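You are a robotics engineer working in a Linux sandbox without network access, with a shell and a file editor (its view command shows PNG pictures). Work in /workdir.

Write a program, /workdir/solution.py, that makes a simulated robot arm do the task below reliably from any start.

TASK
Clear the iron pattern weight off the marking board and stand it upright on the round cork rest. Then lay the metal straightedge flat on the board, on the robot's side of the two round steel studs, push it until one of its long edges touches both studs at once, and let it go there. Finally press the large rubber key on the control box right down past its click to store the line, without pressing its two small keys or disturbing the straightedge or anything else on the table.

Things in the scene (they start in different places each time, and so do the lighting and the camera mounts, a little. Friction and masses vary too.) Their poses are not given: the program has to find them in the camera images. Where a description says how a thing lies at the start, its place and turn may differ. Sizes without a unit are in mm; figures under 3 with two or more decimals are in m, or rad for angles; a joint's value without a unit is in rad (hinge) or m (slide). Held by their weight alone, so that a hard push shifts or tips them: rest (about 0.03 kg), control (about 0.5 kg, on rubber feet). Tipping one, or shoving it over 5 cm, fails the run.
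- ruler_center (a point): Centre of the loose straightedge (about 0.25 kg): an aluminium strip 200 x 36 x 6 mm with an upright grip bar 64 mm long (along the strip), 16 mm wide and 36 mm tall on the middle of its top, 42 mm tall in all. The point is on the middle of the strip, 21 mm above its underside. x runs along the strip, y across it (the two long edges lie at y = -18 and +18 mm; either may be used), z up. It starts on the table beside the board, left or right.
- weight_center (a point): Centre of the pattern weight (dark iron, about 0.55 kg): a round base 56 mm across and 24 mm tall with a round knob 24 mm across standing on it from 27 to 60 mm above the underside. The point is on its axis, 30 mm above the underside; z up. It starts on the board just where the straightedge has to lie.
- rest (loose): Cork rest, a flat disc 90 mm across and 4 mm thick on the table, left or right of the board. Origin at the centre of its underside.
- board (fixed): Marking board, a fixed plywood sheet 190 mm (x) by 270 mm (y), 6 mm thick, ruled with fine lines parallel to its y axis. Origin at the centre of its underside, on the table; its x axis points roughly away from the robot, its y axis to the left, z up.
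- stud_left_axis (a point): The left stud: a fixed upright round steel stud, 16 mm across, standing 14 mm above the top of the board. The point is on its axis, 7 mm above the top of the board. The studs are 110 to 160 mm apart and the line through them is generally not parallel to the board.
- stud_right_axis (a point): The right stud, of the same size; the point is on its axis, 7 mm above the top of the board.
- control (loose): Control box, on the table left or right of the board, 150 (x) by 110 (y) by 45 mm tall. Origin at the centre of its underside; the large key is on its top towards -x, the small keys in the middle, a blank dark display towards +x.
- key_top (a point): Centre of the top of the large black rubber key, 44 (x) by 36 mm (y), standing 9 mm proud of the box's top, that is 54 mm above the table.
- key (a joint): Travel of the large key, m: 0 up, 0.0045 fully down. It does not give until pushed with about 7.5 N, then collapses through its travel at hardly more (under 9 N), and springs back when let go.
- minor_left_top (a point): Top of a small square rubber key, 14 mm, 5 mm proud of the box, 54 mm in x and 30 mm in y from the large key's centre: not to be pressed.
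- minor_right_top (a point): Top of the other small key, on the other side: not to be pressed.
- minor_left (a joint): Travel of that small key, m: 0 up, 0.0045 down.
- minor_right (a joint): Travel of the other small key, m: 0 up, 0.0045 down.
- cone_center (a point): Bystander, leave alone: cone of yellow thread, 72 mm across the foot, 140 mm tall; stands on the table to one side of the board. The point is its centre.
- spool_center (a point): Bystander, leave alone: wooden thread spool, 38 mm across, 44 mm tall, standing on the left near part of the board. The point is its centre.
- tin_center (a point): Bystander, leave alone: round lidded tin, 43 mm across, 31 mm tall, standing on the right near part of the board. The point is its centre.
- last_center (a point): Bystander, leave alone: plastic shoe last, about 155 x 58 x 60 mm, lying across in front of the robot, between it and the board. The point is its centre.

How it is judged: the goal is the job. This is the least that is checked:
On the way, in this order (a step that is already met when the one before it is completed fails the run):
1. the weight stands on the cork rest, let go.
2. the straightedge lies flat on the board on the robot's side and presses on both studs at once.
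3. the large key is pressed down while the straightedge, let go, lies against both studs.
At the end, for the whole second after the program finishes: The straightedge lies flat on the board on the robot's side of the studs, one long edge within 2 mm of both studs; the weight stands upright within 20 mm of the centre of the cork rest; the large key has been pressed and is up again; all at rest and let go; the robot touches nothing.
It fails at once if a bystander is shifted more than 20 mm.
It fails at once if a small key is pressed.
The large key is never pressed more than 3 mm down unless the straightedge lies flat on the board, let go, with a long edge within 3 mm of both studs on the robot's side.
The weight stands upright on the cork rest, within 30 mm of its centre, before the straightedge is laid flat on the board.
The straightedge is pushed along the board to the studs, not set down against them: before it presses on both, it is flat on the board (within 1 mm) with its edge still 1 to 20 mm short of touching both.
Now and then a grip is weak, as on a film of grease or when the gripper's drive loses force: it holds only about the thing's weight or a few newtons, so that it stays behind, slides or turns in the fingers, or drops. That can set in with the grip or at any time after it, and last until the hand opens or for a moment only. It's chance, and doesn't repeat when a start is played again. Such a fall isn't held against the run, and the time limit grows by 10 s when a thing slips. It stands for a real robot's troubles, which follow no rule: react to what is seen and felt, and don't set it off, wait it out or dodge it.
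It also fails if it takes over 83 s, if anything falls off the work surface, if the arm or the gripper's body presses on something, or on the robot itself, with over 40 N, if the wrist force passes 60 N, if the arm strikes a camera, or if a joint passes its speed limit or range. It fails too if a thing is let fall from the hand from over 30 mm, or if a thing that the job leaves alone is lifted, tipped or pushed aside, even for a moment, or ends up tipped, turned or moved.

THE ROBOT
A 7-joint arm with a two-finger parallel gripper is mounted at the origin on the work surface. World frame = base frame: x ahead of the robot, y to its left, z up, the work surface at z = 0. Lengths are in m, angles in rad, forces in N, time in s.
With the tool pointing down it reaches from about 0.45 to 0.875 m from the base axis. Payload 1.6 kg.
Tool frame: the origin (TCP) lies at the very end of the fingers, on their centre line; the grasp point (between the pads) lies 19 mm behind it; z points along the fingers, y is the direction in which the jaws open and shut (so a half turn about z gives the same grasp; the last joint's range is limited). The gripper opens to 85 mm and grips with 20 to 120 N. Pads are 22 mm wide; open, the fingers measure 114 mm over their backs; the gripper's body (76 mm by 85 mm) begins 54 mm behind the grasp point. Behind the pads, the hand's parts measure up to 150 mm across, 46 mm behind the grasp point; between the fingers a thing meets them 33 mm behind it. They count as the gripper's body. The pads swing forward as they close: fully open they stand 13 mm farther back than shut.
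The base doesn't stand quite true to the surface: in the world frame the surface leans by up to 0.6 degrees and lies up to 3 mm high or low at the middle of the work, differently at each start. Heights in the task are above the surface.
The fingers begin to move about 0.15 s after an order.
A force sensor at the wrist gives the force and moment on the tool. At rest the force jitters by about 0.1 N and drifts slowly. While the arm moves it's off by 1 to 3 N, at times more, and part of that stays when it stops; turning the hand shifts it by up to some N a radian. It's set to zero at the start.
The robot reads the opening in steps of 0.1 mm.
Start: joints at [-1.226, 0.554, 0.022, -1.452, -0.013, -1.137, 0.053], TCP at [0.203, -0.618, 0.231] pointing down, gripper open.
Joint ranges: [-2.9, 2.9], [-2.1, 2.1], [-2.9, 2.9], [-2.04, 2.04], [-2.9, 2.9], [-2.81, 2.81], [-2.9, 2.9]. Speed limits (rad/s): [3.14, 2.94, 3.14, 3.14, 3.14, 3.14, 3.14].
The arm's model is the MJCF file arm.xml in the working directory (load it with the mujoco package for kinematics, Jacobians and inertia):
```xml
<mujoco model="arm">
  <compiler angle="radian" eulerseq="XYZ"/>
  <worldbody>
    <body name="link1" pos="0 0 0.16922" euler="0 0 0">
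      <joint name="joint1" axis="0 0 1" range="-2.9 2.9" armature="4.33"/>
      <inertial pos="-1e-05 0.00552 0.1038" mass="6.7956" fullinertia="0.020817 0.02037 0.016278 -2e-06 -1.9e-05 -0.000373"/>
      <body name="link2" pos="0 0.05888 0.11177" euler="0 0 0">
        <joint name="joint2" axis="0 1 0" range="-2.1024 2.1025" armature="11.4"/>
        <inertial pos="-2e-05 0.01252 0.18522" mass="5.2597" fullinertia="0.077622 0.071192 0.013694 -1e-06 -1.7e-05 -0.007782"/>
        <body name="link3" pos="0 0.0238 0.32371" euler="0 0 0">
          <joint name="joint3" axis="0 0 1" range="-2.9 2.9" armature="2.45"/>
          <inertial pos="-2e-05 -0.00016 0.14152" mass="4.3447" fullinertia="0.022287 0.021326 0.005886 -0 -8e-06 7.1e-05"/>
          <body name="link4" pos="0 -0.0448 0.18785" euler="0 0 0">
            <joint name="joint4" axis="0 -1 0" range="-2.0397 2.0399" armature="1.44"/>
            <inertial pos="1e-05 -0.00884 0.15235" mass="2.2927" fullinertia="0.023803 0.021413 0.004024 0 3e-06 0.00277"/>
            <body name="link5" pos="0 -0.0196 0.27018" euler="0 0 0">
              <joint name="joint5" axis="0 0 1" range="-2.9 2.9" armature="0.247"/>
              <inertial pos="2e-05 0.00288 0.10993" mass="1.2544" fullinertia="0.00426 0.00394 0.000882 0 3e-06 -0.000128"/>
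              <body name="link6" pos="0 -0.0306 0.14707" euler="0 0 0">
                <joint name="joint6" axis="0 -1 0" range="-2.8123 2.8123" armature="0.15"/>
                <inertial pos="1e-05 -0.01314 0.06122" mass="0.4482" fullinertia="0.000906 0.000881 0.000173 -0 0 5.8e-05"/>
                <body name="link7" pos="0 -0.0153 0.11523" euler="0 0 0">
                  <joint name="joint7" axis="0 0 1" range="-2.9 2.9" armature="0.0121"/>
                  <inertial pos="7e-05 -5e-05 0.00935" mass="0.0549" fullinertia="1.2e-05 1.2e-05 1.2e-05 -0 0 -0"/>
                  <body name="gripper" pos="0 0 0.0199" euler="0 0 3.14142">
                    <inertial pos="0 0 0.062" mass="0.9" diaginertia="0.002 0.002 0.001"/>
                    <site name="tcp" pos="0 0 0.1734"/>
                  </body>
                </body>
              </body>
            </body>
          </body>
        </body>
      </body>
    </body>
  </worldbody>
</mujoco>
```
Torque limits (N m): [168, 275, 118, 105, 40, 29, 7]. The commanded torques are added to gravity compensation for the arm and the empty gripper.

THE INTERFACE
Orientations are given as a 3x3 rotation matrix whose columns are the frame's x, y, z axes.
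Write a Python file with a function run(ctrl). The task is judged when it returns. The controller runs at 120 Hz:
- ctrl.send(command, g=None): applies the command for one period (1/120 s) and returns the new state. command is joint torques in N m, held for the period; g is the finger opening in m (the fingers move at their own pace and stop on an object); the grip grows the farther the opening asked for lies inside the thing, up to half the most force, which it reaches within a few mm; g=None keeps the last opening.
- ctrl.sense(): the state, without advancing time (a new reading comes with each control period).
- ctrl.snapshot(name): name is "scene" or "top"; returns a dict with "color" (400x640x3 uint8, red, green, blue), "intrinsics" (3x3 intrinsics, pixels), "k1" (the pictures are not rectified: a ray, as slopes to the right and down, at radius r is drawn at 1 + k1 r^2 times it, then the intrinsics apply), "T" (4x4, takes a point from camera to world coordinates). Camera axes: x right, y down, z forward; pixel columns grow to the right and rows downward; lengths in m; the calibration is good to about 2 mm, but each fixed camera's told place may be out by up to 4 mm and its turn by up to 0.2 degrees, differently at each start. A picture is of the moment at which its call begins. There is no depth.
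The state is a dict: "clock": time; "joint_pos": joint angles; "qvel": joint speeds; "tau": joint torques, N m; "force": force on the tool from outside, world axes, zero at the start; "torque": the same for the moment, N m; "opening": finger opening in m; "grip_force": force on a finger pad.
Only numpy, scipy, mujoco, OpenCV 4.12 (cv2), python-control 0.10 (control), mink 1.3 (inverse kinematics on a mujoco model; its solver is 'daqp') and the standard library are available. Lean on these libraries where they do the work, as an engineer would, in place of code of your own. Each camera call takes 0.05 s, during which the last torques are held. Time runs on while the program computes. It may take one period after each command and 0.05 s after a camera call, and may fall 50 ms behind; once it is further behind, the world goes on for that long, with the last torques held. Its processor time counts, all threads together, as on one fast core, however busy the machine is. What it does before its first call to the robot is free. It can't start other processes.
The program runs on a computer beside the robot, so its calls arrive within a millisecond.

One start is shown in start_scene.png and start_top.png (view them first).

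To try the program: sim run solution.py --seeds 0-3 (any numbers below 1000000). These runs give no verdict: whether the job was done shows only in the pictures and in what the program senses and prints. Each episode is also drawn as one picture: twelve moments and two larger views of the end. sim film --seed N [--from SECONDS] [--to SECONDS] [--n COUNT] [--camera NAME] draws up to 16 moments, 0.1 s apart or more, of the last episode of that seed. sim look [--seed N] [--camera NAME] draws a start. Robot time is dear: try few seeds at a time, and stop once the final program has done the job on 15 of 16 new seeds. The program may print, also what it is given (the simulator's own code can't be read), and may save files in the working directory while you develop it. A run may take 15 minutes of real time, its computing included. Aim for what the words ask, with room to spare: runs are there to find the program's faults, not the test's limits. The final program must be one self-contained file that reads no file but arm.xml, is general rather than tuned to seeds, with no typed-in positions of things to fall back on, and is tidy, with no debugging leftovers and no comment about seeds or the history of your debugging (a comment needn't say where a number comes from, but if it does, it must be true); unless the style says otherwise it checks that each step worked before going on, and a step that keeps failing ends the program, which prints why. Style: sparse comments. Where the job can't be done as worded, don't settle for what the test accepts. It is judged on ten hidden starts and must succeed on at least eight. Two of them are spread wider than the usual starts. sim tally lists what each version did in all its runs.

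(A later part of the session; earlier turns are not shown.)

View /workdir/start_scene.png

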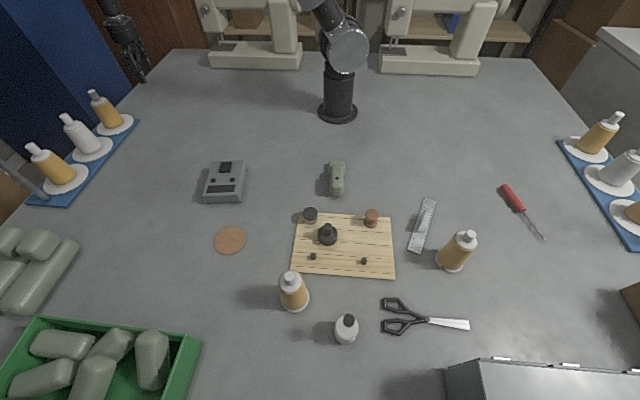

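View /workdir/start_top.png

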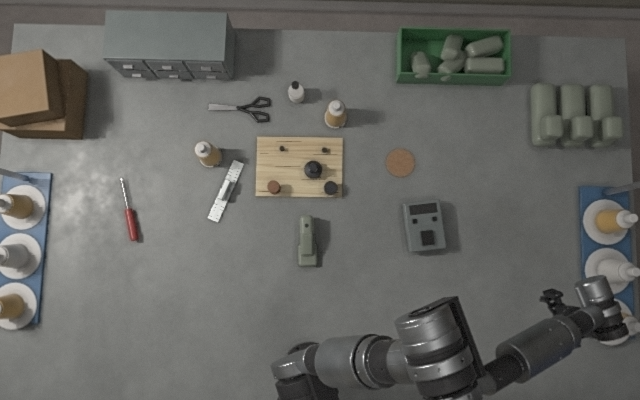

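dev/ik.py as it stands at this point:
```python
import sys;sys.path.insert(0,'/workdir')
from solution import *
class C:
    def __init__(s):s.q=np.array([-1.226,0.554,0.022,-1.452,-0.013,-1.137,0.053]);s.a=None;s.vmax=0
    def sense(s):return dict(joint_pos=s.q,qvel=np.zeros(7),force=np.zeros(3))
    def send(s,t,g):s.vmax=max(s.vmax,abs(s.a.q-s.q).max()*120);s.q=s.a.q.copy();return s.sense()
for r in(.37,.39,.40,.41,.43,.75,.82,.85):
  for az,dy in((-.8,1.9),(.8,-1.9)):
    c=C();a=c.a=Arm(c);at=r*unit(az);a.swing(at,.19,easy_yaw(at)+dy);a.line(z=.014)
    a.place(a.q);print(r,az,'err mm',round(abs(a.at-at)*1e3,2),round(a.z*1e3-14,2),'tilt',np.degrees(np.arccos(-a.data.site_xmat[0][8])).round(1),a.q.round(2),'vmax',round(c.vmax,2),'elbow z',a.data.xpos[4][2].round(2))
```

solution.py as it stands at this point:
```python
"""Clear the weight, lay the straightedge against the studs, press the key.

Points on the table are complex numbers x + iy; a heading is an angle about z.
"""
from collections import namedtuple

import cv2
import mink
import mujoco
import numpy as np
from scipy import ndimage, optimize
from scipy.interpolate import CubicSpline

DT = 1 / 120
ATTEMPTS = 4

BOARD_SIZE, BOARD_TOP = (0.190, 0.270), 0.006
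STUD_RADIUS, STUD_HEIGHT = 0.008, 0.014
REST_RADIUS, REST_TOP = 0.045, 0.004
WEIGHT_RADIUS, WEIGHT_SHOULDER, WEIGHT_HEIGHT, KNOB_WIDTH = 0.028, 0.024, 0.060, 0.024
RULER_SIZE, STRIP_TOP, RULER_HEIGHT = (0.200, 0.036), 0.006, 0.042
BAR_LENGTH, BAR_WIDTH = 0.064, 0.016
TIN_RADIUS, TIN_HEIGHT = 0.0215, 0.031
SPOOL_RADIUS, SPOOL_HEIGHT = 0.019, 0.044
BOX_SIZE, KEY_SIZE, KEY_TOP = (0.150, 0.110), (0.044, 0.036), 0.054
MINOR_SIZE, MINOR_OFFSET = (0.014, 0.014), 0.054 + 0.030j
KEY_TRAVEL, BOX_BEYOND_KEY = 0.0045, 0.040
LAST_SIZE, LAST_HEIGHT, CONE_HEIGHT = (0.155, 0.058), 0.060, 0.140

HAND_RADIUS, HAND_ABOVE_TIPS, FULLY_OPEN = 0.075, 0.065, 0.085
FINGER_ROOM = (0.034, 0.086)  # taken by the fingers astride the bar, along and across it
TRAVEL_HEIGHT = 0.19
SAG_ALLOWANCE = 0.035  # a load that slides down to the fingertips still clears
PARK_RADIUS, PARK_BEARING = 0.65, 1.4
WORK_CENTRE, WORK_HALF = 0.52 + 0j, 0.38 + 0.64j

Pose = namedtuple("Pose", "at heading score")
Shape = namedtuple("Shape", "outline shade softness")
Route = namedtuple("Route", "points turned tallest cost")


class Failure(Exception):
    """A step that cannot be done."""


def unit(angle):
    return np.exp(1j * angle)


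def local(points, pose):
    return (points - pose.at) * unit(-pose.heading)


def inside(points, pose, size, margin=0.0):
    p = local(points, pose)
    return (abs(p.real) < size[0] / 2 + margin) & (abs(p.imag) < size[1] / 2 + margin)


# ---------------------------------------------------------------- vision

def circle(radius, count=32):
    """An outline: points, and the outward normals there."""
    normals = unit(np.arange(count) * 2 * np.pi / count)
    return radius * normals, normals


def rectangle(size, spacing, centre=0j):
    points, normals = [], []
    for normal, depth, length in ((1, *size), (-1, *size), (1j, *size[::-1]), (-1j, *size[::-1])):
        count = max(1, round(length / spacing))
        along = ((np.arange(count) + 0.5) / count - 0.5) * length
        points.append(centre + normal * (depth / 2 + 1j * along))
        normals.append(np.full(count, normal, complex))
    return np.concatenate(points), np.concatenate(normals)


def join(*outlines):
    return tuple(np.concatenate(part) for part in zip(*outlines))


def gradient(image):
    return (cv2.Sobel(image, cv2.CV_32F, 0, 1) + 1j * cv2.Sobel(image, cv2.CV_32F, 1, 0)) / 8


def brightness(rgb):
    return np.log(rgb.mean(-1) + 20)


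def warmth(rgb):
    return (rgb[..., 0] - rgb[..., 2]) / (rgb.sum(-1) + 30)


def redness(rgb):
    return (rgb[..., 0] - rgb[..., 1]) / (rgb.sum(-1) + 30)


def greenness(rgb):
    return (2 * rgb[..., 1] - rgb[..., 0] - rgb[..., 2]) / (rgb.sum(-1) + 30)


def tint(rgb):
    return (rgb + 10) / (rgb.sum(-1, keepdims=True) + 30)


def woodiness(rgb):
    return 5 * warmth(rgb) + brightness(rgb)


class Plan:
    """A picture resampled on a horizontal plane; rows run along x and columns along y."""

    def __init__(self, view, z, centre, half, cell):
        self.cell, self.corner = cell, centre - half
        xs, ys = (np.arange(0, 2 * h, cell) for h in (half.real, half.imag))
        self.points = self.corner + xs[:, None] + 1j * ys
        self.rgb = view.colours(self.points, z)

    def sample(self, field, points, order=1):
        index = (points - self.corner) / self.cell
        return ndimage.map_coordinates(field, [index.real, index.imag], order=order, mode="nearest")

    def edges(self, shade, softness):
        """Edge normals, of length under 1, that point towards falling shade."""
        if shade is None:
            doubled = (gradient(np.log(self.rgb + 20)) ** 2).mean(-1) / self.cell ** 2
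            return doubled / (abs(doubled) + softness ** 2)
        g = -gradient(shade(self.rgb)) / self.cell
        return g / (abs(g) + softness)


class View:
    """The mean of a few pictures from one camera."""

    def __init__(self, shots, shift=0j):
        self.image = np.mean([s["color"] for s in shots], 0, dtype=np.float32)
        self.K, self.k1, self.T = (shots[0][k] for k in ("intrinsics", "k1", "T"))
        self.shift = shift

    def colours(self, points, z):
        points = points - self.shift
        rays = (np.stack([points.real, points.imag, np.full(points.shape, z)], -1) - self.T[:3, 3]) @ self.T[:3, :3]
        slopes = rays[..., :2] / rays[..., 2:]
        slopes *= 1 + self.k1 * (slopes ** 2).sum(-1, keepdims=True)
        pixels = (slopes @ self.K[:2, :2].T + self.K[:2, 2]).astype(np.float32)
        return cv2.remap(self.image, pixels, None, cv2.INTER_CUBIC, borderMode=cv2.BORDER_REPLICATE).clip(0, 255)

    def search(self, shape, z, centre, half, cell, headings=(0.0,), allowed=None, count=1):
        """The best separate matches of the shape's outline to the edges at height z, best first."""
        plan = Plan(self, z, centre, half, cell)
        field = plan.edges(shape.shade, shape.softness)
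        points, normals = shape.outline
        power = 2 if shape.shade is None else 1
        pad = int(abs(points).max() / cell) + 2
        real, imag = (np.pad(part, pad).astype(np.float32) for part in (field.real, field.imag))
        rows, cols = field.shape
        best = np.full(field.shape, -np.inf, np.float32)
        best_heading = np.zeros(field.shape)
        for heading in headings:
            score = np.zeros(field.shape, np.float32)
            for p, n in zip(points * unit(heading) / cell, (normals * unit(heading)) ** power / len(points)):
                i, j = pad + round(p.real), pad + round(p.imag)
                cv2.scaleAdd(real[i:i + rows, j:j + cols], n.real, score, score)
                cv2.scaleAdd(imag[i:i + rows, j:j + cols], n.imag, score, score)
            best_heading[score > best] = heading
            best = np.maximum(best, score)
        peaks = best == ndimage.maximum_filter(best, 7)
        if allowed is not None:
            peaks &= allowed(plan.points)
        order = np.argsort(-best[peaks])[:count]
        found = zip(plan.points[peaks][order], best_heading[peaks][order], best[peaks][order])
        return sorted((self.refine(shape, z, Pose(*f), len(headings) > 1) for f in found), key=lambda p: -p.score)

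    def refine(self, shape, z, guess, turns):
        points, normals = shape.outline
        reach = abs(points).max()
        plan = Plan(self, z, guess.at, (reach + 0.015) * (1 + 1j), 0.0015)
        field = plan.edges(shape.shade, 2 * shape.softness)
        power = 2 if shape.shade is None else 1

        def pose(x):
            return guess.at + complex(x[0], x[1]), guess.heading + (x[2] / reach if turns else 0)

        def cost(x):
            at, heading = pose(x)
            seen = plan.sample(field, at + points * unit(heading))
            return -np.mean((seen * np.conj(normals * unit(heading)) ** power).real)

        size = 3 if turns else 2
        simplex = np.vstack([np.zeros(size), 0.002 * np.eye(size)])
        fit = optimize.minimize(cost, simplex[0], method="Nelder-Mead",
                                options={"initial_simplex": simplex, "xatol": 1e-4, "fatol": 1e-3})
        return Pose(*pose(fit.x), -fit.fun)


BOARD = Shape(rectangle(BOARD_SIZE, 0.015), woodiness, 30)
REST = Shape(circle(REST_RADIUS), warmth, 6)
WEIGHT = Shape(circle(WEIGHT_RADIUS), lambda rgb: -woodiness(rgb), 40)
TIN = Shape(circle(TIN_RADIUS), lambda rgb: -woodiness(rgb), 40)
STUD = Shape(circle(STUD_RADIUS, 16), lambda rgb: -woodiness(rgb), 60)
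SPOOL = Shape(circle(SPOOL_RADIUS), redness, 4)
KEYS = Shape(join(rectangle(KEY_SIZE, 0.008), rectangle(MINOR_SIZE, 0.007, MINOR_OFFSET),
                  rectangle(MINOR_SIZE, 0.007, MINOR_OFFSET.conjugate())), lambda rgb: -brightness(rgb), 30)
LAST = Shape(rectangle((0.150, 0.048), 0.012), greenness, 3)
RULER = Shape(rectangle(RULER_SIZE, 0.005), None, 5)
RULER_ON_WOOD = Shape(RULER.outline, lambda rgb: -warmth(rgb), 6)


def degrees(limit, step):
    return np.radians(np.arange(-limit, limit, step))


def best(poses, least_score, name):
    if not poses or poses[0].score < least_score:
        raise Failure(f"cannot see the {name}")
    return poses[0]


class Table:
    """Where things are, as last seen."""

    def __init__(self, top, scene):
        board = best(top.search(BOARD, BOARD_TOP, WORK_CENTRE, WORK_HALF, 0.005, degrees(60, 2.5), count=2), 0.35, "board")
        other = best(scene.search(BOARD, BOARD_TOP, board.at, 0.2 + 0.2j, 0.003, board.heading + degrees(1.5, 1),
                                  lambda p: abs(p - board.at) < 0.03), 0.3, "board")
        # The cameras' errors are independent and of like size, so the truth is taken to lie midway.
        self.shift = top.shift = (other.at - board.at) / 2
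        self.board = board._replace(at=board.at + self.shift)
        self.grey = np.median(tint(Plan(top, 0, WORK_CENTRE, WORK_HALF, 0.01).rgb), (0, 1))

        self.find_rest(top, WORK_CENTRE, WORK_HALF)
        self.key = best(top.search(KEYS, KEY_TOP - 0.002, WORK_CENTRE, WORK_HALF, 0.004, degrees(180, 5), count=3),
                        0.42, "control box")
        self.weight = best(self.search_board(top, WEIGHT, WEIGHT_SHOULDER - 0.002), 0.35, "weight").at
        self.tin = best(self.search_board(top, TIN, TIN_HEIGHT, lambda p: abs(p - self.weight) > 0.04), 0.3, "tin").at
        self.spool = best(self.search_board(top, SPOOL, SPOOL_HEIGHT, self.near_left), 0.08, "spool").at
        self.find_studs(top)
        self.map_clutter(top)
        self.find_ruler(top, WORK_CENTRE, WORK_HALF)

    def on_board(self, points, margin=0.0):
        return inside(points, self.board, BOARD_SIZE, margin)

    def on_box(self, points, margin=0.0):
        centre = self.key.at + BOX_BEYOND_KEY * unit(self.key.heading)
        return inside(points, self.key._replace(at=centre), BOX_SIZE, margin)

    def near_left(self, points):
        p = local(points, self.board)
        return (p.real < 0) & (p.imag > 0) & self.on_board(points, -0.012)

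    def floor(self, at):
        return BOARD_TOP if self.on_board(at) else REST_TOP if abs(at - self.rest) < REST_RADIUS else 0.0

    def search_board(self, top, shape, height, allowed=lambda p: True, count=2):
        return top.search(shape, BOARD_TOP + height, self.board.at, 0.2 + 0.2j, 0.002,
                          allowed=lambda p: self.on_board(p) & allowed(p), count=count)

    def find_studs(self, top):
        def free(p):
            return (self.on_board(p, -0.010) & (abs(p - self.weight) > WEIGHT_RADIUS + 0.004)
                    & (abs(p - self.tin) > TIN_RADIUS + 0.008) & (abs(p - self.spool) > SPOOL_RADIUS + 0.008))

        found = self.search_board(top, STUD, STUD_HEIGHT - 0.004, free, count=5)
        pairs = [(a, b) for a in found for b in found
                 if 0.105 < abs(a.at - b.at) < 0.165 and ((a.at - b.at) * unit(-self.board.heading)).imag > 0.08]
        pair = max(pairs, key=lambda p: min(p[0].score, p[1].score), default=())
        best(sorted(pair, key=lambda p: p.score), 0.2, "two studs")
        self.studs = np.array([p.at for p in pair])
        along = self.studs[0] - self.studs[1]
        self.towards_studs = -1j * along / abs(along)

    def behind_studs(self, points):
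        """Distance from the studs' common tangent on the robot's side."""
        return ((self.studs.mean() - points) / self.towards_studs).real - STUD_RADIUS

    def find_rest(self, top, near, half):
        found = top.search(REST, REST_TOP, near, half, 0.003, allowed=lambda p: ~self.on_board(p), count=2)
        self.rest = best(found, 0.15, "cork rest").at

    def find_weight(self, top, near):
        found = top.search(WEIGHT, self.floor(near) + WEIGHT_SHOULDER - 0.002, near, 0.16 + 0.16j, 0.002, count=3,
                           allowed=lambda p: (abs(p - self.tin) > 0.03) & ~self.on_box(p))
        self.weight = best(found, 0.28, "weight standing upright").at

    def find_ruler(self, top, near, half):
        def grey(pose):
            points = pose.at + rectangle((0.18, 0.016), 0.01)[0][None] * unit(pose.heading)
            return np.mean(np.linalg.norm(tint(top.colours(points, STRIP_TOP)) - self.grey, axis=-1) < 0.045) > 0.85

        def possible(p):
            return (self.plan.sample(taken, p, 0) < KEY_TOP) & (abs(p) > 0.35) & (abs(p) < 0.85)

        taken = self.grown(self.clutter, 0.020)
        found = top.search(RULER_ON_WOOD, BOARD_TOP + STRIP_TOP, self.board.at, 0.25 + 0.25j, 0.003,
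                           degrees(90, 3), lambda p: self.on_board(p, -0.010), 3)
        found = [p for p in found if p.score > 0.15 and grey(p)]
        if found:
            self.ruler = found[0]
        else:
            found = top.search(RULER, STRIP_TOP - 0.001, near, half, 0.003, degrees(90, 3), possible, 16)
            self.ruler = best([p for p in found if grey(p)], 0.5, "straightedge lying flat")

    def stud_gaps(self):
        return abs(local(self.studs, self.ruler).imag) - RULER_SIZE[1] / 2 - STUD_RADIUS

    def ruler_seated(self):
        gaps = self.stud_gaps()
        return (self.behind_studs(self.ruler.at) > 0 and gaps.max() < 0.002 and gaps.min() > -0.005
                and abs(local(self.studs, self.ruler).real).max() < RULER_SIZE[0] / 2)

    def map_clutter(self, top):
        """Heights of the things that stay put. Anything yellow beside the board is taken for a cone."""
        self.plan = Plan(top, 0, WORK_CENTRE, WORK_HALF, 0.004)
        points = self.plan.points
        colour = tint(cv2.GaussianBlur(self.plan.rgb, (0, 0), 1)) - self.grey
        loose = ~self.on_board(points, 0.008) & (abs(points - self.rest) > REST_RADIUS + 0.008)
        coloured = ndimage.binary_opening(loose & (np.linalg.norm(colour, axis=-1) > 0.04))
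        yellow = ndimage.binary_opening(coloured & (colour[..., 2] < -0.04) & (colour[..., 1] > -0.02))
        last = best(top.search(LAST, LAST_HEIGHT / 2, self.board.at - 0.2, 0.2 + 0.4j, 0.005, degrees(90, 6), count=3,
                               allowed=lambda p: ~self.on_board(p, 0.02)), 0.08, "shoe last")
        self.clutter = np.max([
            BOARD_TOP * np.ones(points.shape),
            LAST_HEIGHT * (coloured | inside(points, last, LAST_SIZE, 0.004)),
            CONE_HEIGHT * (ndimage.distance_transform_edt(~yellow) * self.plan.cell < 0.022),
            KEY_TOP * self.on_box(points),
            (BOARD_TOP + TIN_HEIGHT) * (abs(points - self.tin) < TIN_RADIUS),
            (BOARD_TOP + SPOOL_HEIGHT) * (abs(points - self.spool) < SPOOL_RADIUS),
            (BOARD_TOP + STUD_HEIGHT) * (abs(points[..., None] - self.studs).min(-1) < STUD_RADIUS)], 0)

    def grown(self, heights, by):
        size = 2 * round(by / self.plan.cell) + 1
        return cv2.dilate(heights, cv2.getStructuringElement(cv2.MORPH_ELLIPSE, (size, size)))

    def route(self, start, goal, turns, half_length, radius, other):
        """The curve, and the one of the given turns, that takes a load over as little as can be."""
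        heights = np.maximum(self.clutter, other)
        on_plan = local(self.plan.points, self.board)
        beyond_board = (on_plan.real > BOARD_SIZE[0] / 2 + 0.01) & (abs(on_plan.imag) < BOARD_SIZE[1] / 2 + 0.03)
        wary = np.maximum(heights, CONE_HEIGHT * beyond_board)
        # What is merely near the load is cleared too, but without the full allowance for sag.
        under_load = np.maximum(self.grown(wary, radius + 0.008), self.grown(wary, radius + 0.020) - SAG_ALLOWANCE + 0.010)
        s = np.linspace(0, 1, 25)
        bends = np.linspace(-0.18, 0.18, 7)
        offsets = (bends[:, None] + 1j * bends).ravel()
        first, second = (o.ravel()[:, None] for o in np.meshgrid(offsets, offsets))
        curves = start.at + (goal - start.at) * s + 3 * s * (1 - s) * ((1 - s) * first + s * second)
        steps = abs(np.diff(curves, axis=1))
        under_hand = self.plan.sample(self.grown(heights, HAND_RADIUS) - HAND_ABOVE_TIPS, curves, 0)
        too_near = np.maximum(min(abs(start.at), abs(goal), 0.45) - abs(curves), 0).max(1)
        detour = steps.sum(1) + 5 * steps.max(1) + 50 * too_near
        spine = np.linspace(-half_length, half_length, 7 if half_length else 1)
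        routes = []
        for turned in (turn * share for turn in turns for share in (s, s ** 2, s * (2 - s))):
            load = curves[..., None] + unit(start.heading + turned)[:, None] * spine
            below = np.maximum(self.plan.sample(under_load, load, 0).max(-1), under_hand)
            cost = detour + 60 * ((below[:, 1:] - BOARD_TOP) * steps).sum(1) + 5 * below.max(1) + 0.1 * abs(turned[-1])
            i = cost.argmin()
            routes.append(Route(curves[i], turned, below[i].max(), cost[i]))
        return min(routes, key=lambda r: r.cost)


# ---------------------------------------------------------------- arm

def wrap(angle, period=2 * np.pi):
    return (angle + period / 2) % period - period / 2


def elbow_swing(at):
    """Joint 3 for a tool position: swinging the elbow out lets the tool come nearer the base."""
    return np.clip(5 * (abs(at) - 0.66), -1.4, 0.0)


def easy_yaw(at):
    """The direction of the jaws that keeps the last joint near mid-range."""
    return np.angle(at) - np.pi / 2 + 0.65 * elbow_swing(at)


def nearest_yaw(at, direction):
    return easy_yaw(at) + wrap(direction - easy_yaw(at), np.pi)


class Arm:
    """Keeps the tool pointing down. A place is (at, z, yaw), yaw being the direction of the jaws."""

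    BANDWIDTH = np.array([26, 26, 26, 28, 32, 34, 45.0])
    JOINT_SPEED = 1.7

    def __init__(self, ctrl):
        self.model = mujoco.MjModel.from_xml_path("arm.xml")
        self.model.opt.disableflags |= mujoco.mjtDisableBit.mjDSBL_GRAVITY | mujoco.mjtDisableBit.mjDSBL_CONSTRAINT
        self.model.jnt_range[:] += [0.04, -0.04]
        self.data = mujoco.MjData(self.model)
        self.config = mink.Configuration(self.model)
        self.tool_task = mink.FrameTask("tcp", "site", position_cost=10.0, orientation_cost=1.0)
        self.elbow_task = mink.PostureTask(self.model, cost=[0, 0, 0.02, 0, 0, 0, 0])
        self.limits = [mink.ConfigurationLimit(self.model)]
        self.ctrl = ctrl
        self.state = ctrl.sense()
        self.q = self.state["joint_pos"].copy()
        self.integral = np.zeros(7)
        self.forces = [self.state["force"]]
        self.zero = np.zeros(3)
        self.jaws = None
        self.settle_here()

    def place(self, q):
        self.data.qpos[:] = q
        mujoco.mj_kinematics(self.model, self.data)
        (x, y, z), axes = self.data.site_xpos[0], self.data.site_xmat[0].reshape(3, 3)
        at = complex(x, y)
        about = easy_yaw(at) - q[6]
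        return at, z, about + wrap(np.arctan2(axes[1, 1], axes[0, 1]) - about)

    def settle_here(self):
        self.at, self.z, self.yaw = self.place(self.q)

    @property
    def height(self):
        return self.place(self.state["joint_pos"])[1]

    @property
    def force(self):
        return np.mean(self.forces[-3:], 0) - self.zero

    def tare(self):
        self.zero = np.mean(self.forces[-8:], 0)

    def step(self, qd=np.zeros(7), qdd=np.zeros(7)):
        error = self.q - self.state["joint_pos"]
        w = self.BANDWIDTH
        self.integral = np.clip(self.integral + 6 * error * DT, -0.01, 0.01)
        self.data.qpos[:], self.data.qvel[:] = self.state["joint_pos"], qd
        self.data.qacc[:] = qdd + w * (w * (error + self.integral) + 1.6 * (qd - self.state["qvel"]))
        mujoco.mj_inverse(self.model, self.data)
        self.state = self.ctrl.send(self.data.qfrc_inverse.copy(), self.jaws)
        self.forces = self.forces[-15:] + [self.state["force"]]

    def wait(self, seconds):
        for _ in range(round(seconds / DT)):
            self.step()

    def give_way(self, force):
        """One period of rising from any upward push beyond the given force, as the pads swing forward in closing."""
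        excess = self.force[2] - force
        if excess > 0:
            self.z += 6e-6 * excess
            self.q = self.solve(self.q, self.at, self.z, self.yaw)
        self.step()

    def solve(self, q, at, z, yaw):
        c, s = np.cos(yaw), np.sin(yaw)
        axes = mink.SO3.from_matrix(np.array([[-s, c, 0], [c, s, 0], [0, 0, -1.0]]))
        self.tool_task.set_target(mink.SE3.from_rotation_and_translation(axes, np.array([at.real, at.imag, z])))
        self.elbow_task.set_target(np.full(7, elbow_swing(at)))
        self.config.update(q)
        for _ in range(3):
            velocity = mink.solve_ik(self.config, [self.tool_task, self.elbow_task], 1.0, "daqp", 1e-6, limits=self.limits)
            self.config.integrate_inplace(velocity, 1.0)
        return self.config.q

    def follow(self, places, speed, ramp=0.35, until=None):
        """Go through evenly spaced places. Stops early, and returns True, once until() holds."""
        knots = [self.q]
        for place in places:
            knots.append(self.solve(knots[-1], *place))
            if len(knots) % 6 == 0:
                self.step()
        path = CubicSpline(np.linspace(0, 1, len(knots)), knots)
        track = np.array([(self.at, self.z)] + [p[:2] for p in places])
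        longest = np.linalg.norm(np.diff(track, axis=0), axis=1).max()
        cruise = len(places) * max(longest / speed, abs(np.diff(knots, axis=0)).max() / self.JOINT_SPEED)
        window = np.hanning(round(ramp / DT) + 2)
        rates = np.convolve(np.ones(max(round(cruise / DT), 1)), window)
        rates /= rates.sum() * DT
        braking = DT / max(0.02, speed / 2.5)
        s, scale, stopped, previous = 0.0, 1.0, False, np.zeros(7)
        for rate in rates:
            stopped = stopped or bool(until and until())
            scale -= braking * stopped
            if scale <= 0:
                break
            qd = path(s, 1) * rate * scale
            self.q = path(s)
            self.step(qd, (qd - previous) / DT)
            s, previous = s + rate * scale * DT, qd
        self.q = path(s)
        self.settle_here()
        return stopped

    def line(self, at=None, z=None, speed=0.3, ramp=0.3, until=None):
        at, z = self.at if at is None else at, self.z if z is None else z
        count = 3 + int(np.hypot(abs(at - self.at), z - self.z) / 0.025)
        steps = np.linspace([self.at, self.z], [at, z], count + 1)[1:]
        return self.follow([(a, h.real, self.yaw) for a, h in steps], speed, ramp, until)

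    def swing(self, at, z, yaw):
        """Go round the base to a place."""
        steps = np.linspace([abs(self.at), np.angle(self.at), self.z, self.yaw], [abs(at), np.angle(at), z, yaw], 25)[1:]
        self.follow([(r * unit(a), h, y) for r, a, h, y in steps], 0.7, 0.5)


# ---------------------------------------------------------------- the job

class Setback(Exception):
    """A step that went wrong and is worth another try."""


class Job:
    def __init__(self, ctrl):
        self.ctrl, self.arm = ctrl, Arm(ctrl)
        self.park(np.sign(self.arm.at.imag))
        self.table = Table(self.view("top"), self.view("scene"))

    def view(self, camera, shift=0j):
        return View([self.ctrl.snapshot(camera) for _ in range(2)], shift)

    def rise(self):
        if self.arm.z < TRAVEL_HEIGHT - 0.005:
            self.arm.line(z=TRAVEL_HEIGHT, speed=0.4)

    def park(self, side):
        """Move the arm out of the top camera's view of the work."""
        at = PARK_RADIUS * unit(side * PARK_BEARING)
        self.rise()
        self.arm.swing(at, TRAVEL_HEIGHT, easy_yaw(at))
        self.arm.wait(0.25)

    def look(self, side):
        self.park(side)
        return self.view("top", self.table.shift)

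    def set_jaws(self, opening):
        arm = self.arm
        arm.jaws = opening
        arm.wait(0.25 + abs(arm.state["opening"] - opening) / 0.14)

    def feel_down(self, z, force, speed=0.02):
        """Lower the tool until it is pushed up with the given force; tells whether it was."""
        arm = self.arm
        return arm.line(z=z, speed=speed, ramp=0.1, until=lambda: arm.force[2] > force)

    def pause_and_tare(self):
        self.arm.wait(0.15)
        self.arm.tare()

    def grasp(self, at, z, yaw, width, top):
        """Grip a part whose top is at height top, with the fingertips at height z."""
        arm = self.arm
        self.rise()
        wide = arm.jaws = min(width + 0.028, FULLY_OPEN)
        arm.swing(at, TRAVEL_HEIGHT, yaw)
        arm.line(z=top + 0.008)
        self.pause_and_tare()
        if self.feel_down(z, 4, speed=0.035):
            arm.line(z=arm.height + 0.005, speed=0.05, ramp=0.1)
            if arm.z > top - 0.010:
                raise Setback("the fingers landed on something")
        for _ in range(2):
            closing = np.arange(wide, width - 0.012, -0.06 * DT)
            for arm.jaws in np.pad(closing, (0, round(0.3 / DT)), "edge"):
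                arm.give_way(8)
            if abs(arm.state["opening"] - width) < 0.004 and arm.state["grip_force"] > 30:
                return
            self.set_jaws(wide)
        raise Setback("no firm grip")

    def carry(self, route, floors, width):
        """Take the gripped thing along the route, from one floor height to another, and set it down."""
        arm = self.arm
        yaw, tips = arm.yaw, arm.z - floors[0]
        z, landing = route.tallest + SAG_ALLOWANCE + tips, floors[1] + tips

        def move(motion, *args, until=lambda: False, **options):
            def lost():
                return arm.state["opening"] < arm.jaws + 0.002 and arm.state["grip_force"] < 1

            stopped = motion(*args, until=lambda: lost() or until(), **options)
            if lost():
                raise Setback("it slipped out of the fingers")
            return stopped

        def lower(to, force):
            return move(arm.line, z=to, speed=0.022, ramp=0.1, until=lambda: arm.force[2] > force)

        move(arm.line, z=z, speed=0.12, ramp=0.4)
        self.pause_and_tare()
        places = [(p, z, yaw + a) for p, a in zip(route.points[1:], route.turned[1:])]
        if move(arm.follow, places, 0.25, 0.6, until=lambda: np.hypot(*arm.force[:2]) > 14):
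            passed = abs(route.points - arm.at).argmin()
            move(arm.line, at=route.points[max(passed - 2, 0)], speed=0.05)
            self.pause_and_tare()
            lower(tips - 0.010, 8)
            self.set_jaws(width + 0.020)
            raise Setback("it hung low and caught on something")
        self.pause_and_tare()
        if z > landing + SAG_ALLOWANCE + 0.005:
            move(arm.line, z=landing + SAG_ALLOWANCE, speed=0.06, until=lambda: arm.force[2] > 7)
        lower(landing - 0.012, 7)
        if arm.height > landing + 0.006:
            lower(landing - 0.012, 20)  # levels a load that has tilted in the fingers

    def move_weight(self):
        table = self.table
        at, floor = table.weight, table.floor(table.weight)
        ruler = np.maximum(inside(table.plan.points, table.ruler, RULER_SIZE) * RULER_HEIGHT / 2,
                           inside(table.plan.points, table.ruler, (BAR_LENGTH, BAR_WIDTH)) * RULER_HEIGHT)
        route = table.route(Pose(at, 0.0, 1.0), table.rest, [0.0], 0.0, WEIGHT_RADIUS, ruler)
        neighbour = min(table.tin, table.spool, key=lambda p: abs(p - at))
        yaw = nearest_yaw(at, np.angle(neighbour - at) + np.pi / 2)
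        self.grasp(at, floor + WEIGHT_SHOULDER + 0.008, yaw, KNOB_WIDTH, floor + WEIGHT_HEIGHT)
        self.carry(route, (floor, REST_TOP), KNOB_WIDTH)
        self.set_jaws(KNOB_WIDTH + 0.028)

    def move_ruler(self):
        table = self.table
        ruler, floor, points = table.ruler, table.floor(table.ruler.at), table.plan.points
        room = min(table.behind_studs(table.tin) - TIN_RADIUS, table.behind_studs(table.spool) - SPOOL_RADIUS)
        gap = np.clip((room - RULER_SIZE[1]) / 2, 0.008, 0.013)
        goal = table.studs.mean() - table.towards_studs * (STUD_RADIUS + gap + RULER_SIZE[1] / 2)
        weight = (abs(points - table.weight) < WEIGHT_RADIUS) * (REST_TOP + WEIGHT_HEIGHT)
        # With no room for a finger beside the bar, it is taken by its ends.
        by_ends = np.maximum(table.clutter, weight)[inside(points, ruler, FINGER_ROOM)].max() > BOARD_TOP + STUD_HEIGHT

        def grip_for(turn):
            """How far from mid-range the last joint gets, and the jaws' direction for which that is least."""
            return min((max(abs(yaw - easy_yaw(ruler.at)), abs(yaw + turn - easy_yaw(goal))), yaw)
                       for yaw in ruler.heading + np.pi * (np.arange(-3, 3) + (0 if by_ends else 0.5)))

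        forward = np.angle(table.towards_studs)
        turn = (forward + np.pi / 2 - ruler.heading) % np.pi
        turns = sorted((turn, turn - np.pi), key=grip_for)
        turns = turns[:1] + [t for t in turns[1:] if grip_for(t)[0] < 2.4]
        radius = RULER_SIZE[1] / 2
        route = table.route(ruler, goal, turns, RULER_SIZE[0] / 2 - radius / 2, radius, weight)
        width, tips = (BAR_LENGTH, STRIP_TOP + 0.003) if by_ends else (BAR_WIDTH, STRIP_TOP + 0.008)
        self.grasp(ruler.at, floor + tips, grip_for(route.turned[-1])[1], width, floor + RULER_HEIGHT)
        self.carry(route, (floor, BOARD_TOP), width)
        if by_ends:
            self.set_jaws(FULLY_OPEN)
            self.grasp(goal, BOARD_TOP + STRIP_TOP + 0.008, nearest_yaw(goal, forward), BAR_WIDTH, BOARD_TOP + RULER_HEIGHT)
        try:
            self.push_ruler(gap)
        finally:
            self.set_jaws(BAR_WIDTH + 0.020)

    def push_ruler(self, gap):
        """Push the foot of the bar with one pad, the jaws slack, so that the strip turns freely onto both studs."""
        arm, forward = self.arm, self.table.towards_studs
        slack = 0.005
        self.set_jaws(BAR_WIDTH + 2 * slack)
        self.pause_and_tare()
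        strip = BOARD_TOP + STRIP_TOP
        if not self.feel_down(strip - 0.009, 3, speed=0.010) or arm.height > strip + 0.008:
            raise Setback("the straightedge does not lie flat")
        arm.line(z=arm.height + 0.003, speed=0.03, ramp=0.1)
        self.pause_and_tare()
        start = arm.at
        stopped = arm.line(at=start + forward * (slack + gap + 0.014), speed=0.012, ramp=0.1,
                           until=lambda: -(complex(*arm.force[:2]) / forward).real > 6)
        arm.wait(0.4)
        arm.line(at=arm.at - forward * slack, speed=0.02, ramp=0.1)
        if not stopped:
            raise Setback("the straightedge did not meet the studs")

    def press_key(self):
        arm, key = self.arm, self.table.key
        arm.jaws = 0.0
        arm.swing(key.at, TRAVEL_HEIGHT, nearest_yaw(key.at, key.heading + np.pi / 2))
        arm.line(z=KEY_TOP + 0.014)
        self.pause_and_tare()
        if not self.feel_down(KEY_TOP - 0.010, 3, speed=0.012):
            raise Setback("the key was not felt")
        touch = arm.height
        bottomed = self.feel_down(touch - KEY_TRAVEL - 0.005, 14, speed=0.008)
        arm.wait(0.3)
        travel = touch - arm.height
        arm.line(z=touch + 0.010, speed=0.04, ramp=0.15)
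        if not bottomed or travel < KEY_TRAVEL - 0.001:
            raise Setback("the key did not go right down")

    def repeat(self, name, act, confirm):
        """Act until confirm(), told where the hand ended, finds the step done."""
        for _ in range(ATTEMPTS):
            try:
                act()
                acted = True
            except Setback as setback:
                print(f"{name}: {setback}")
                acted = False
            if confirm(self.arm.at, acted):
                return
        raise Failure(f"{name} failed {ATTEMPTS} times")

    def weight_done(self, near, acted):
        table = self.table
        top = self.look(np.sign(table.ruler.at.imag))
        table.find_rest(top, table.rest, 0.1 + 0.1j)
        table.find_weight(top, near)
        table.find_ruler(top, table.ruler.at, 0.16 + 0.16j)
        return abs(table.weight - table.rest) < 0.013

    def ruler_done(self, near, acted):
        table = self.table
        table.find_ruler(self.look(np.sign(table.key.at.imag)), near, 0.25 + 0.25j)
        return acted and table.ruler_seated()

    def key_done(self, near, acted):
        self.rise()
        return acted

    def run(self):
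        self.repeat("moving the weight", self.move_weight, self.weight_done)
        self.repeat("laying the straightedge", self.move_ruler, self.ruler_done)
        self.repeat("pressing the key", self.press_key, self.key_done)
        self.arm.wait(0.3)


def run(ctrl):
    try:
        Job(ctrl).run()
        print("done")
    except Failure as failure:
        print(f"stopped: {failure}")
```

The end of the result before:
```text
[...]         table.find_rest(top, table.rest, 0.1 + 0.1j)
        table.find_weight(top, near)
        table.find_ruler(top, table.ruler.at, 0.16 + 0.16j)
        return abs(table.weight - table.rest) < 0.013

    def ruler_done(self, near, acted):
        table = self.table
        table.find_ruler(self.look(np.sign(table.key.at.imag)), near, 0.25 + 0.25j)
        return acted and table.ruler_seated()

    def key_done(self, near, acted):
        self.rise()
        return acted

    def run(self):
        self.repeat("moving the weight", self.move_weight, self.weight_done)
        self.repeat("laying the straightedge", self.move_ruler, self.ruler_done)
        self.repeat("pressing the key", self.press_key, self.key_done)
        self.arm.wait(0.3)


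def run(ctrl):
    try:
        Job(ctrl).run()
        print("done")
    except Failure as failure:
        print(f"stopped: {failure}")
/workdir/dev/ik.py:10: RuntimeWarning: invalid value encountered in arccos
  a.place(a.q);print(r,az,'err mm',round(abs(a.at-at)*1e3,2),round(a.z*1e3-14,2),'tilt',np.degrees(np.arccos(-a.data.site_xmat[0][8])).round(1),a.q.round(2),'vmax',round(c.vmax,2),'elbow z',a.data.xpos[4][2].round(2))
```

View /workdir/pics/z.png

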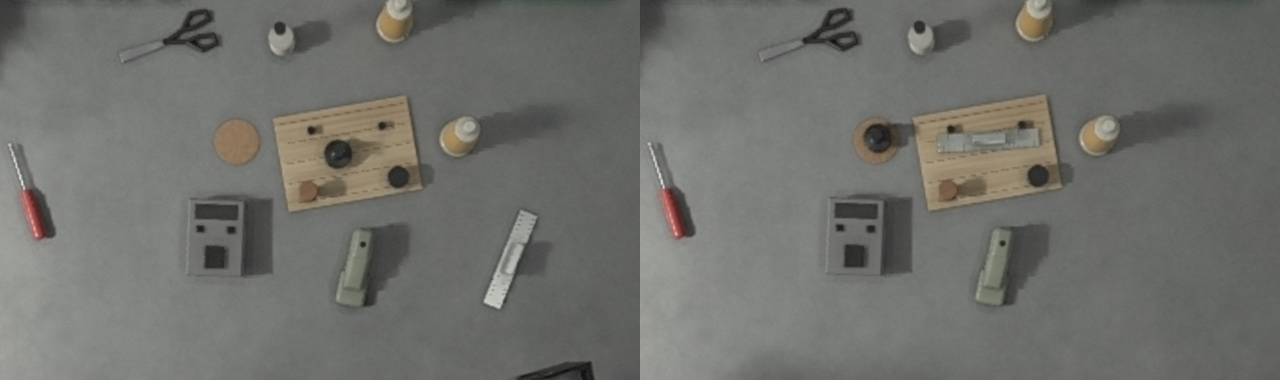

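```bash
cd /workdir; python - <<'E'
s=open('solution.py').read()
def rep(a,b,n=1):
    global s
    assert s.count(a)==n,a
    s=s.replace(a,b)
rep("return np.clip(5 * (abs(at) - 0.66), -1.4, 0.0)","return np.clip(5 * (max(abs(at), INNER_REACH) - 0.66), None, 0.0)")
rep("PARK_RADIUS, PARK_BEARING","INNER_REACH, WRIST_TO_TIPS = 0.42, 0.31\nPARK_RADIUS, PARK_BEARING")
rep('''        self.tool_task.set_target(mink.SE3.from_rotation_and_translation(axes, np.array([at.real, at.imag, z])))
''','''        lean = 1j * at / abs(at) * max(INNER_REACH - abs(at), 0) / WRIST_TO_TIPS
        axes = mink.SO3.exp(np.array([lean.real, lean.imag, 0])) @ axes
        self.tool_task.set_target(mink.SE3.from_rotation_and_translation(axes, np.array([at.real, at.imag, z])))
''')
rep('''        return self.config.q
''','''        if np.linalg.norm(self.tool_task.compute_error(self.config)[:3]) > 0.002:
            raise Failure(f"cannot reach ({at.real:.3f}, {at.imag:.3f}, {z:.3f})")
        return self.config.q
''')
rep('''"""Keeps the tool pointing down. A place is (at, z, yaw), yaw being the direction of the jaws."""''','''"""Points the tool down, leaning it only inside the inner reach.

    A place is (at, z, yaw), yaw being the direction in which the jaws open.
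    """''')
rep('''            for arm.jaws in np.pad(closing, (0, round(0.3 / DT)), "edge"):
''','''            for opening in np.pad(closing, (0, round(0.3 / DT)), "edge"):
                arm.jaws = opening
''')
rep("        best = np.full(field.shape","        best_score = np.full(field.shape")
rep("score > best]","score > best_score]");rep("best = np.maximum(best, score)","best_score = np.maximum(best_score, score)")
rep("peaks = best == ndimage.maximum_filter(best, 7)","peaks = best_score == ndimage.maximum_filter(best_score, 7)")
rep("best[peaks]","best_score[peaks]",2)
rep('''"""Edge normals, of length under 1, that point towards falling shade."""''','''"""Edge normals, shorter than 1, pointing towards falling shade.

        With no shade given the sign of the contrast is unknown, and the normals' angles are doubled.
        """''')
rep("def settle_here","def note_place");rep("self.settle_here()","self.note_place()",2)
rep('''        print("done")''','''        print("done: the weight is on its rest, the straightedge against both studs, and the key was pressed")''')
open('solution.py','w').write(s)
E
sed -i 's/for r in(.37,.39/for r in(.35,.37,.39/' dev/ik.py; python dev/ik.py 2>/dev/null; awk 'length>125' solution.py; sed -n 318,400p solution.py
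```

```text
0.35 -0.8 err mm 0.0 0.0 tilt 12.9 [-0.05  1.28 -1.2  -1.99  1.21 -1.22 -2.17] vmax 1.32 elbow z 0.47
0.35 0.8 err mm 0.0 0.0 tilt 12.9 [ 1.55  1.28 -1.2  -1.99  1.21 -1.22  1.63] vmax 1.28 elbow z 0.47
0.37 -0.8 err mm 0.0 0.0 tilt 9.2 [-0.05  1.26 -1.2  -1.98  1.25 -1.19 -2.19] vmax 1.25 elbow z 0.48
0.37 0.8 err mm 0.0 0.0 tilt 9.2 [ 1.55  1.26 -1.2  -1.98  1.25 -1.19  1.61] vmax 1.27 elbow z 0.48
0.39 -0.8 err mm 0.0 0.0 tilt 5.5 [-0.05  1.24 -1.2  -1.98  1.3  -1.16 -2.21] vmax 1.35 elbow z 0.48
0.39 0.8 err mm 0.0 0.0 tilt 5.5 [ 1.55  1.24 -1.2  -1.98  1.3  -1.16  1.59] vmax 1.26 elbow z 0.48
0.4 -0.8 err mm 0.0 0.0 tilt 3.7 [-0.05  1.24 -1.2  -1.98  1.32 -1.14 -2.22] vmax 1.36 elbow z 0.49
0.4 0.8 err mm 0.0 0.0 tilt 3.7 [ 1.55  1.24 -1.2  -1.98  1.32 -1.14  1.58] vmax 1.25 elbow z 0.49
0.41 -0.8 err mm 0.0 0.0 tilt 1.8 [-0.05  1.23 -1.2  -1.98  1.35 -1.12 -2.23] vmax 1.24 elbow z 0.49
0.41 0.8 err mm 0.0 0.0 tilt 1.8 [ 1.55  1.23 -1.2  -1.98  1.35 -1.12  1.57] vmax 1.25 elbow z 0.49
0.43 -0.8 err mm 0.0 0.0 tilt nan [-0.07  1.19 -1.15 -1.96  1.33 -1.06 -2.24] vmax 1.2 elbow z 0.51
0.43 0.8 err mm 0.0 0.0 tilt 0.0 [ 1.53  1.19 -1.15 -1.96  1.33 -1.06  1.56] vmax 1.24 elbow z 0.51
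0.75 -0.8 err mm 0.0 0.0 tilt nan [-0.76  0.96  0.   -1.27 -0.   -0.92 -1.86] vmax 1.31 elbow z 0.58
0.75 0.8 err mm 0.0 0.0 tilt 0.0 [ 0.84  0.96  0.   -1.27 -0.   -0.92  1.94] vmax 0.96 elbow z 0.58
0.82 -0.8 err mm 0.0 0.0 tilt nan [-0.77  1.08  0.   -0.98 -0.   -1.08 -1.87] vmax 1.39 elbow z 0.52
0.82 0.8 err mm 0.0 0.0 tilt nan [ 0.83  1.08  0.   -0.98 -0.   -1.08  1.93] vmax 0.88 elbow z 0.52
0.85 -0.8 err mm 0.0 0.0 tilt nan [-0.77  1.15  0.   -0.83 -0.   -1.16 -1.87] vmax 1.44 elbow z 0.49
0.85 0.8 err mm 0.0 0.0 tilt nan [ 0.83  1.15  0.   -0.83 -0.   -1.16  1.93] vmax 0.83 elbow z 0.49
        points = self.plan.points
        colour = tint(cv2.GaussianBlur(self.plan.rgb, (0, 0), 1)) - self.grey
        loose = ~self.on_board(points, 0.008) & (abs(points - self.rest) > REST_RADIUS + 0.008)
        coloured = ndimage.binary_opening(loose & (np.linalg.norm(colour, axis=-1) > 0.04))
        yellow = ndimage.binary_opening(coloured & (colour[..., 2] < -0.04) & (colour[..., 1] > -0.02))
        last = best(top.search(LAST, LAST_HEIGHT / 2, self.board.at - 0.2, 0.2 + 0.4j, 0.005, degrees(90, 6), count=3,
                               allowed=lambda p: ~self.on_board(p, 0.02)), 0.08, "shoe last")
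        self.clutter = np.max([
            BOARD_TOP * np.ones(points.shape),
            LAST_HEIGHT * (coloured | inside(points, last, LAST_SIZE, 0.004)),
            CONE_HEIGHT * (ndimage.distance_transform_edt(~yellow) * self.plan.cell < 0.022),
            KEY_TOP * self.on_box(points),
            (BOARD_TOP + TIN_HEIGHT) * (abs(points - self.tin) < TIN_RADIUS),
            (BOARD_TOP + SPOOL_HEIGHT) * (abs(points - self.spool) < SPOOL_RADIUS),
            (BOARD_TOP + STUD_HEIGHT) * (abs(points[..., None] - self.studs).min(-1) < STUD_RADIUS)], 0)

    def grown(self, heights, by):
        size = 2 * round(by / self.plan.cell) + 1
        return cv2.dilate(heights, cv2.getStructuringElement(cv2.MORPH_ELLIPSE, (size, size)))

    def route(self, start, goal, turns, half_length, radius, other):
        """The curve, and the one of the given turns, that takes a load over as little as can be."""
        heights = np.maximum(self.clutter, other)
        on_plan = local(self.plan.points, self.board)
        beyond_board = (on_plan.real > BOARD_SIZE[0] / 2 + 0.01) & (abs(on_plan.imag) < BOARD_SIZE[1] / 2 + 0.03)
        wary = np.maximum(heights, CONE_HEIGHT * beyond_board)
        # What is merely near the load is cleared too, but without the full allowance for sag.
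        under_load = np.maximum(self.grown(wary, radius + 0.008), self.grown(wary, radius + 0.020) - SAG_ALLOWANCE + 0.010)
        s = np.linspace(0, 1, 25)
        bends = np.linspace(-0.18, 0.18, 7)
        offsets = (bends[:, None] + 1j * bends).ravel()
        first, second = (o.ravel()[:, None] for o in np.meshgrid(offsets, offsets))
        curves = start.at + (goal - start.at) * s + 3 * s * (1 - s) * ((1 - s) * first + s * second)
        steps = abs(np.diff(curves, axis=1))
        under_hand = self.plan.sample(self.grown(heights, HAND_RADIUS) - HAND_ABOVE_TIPS, curves, 0)
        too_near = np.maximum(min(abs(start.at), abs(goal), 0.45) - abs(curves), 0).max(1)
        detour = steps.sum(1) + 5 * steps.max(1) + 50 * too_near
        spine = np.linspace(-half_length, half_length, 7 if half_length else 1)
        routes = []
        for turned in (turn * share for turn in turns for share in (s, s ** 2, s * (2 - s))):
            load = curves[..., None] + unit(start.heading + turned)[:, None] * spine
            below = np.maximum(self.plan.sample(under_load, load, 0).max(-1), under_hand)
            cost = detour + 60 * ((below[:, 1:] - BOARD_TOP) * steps).sum(1) + 5 * below.max(1) + 0.1 * abs(turned[-1])
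            i = cost.argmin()
            routes.append(Route(curves[i], turned, below[i].max(), cost[i]))
        return min(routes, key=lambda r: r.cost)


# ---------------------------------------------------------------- arm

def wrap(angle, period=2 * np.pi):
    return (angle + period / 2) % period - period / 2


def elbow_swing(at):
    """Joint 3 for a tool position: swinging the elbow out lets the tool come nearer the base."""
    return np.clip(5 * (max(abs(at), INNER_REACH) - 0.66), None, 0.0)


def easy_yaw(at):
    """The direction of the jaws that keeps the last joint near mid-range."""
    return np.angle(at) - np.pi / 2 + 0.65 * elbow_swing(at)


def nearest_yaw(at, direction):
    return easy_yaw(at) + wrap(direction - easy_yaw(at), np.pi)


class Arm:
    """Points the tool down, leaning it only inside the inner reach.

    A place is (at, z, yaw), yaw being the direction in which the jaws open.
    """

    BANDWIDTH = np.array([26, 26, 26, 28, 32, 34, 45.0])
    JOINT_SPEED = 1.7

    def __init__(self, ctrl):
        self.model = mujoco.MjModel.from_xml_path("arm.xml")
        self.model.opt.disableflags |= mujoco.mjtDisableBit.mjDSBL_GRAVITY | mujoco.mjtDisableBit.mjDSBL_CONSTRAINT
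        self.model.jnt_range[:] += [0.04, -0.04]
        self.data = mujoco.MjData(self.model)
        self.config = mink.Configuration(self.model)
```

```bash
cd /workdir; sed -i 's/return np.clip(5 \* (max(abs(at), INNER_REACH) - 0.66), None, 0.0)/return min(5 * (max(abs(at), INNER_REACH) - 0.66), 0.0)/' solution.py; sim run solution.py --seeds 100-103; sim run solution.py --seeds 104-107
```

```text
seed 100: ran (43.22 s, 0.81 s of it while the program computed)
  peaks (forces smoothed over 0.04 s; joint_speed as a share of its limit): {'wrist_N': 18.42, 'joint_speed': 0.47}
  printed:
    done: the weight is on its rest, the straightedge against both studs, and the key was pressed
seed 101: ran (41.17 s, 0.86 s of it while the program computed)
  peaks (forces smoothed over 0.04 s; joint_speed as a share of its limit): {'wrist_N': 17.38, 'joint_speed': 0.52}
  printed:
    done: the weight is on its rest, the straightedge against both studs, and the key was pressed
seed 102: ran (40.8 s, 0.88 s of it while the program computed)
  peaks (forces smoothed over 0.04 s; joint_speed as a share of its limit): {'wrist_N': 17.46, 'joint_speed': 0.5}
  printed:
    done: the weight is on its rest, the straightedge against both studs, and the key was pressed
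seed 103: ran (43.14 s, 0.83 s of it while the program computed)
  peaks (forces smoothed over 0.04 s; joint_speed as a share of its limit): {'wrist_N': 18.46, 'joint_speed': 0.54}
  printed:
    done: the weight is on its rest, the straightedge against both studs, and the key was pressed
seed 100 drawn, picture: /workdir/pics/film_43_100.png
seed 101 drawn, picture: /workdir/pics/film_43_101.png
seed 102 drawn, picture: /workdir/pics/film_43_102.png
seed 103 drawn, picture: /workdir/pics/film_43_103.png
4 run
seed 104: ran (40.46 s, 0.91 s of it while the program computed)
  peaks (forces smoothed over 0.04 s; joint_speed as a share of its limit): {'wrist_N': 19.11, 'joint_speed': 0.51}
  printed:
    done: the weight is on its rest, the straightedge against both studs, and the key was pressed
seed 105: ran (41.51 s, 0.89 s of it while the program computed)
  peaks (forces smoothed over 0.04 s; joint_speed as a share of its limit): {'wrist_N': 18.92, 'joint_speed': 0.51}
  printed:
    done: the weight is on its rest, the straightedge against both studs, and the key was pressed
seed 106: ran (41.03 s, 0.95 s of it while the program computed)
  peaks (forces smoothed over 0.04 s; joint_speed as a share of its limit): {'wrist_N': 17.75, 'joint_speed': 0.54}
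  printed:
    done: the weight is on its rest, the straightedge against both studs, and the key was pressed
seed 107: ran (41.24 s, 0.88 s of it while the program computed)
  peaks (forces smoothed over 0.04 s; joint_speed as a share of its limit): {'wrist_N': 17.49, 'joint_speed': 0.52}
  printed:
    done: the weight is on its rest, the straightedge against both studs, and the key was pressed
seed 104 drawn, picture: /workdir/pics/film_47_104.png
seed 105 drawn, picture: /workdir/pics/film_47_105.png
seed 106 drawn, picture: /workdir/pics/film_47_106.png
seed 107 drawn, picture: /workdir/pics/film_47_107.png
4 run
```

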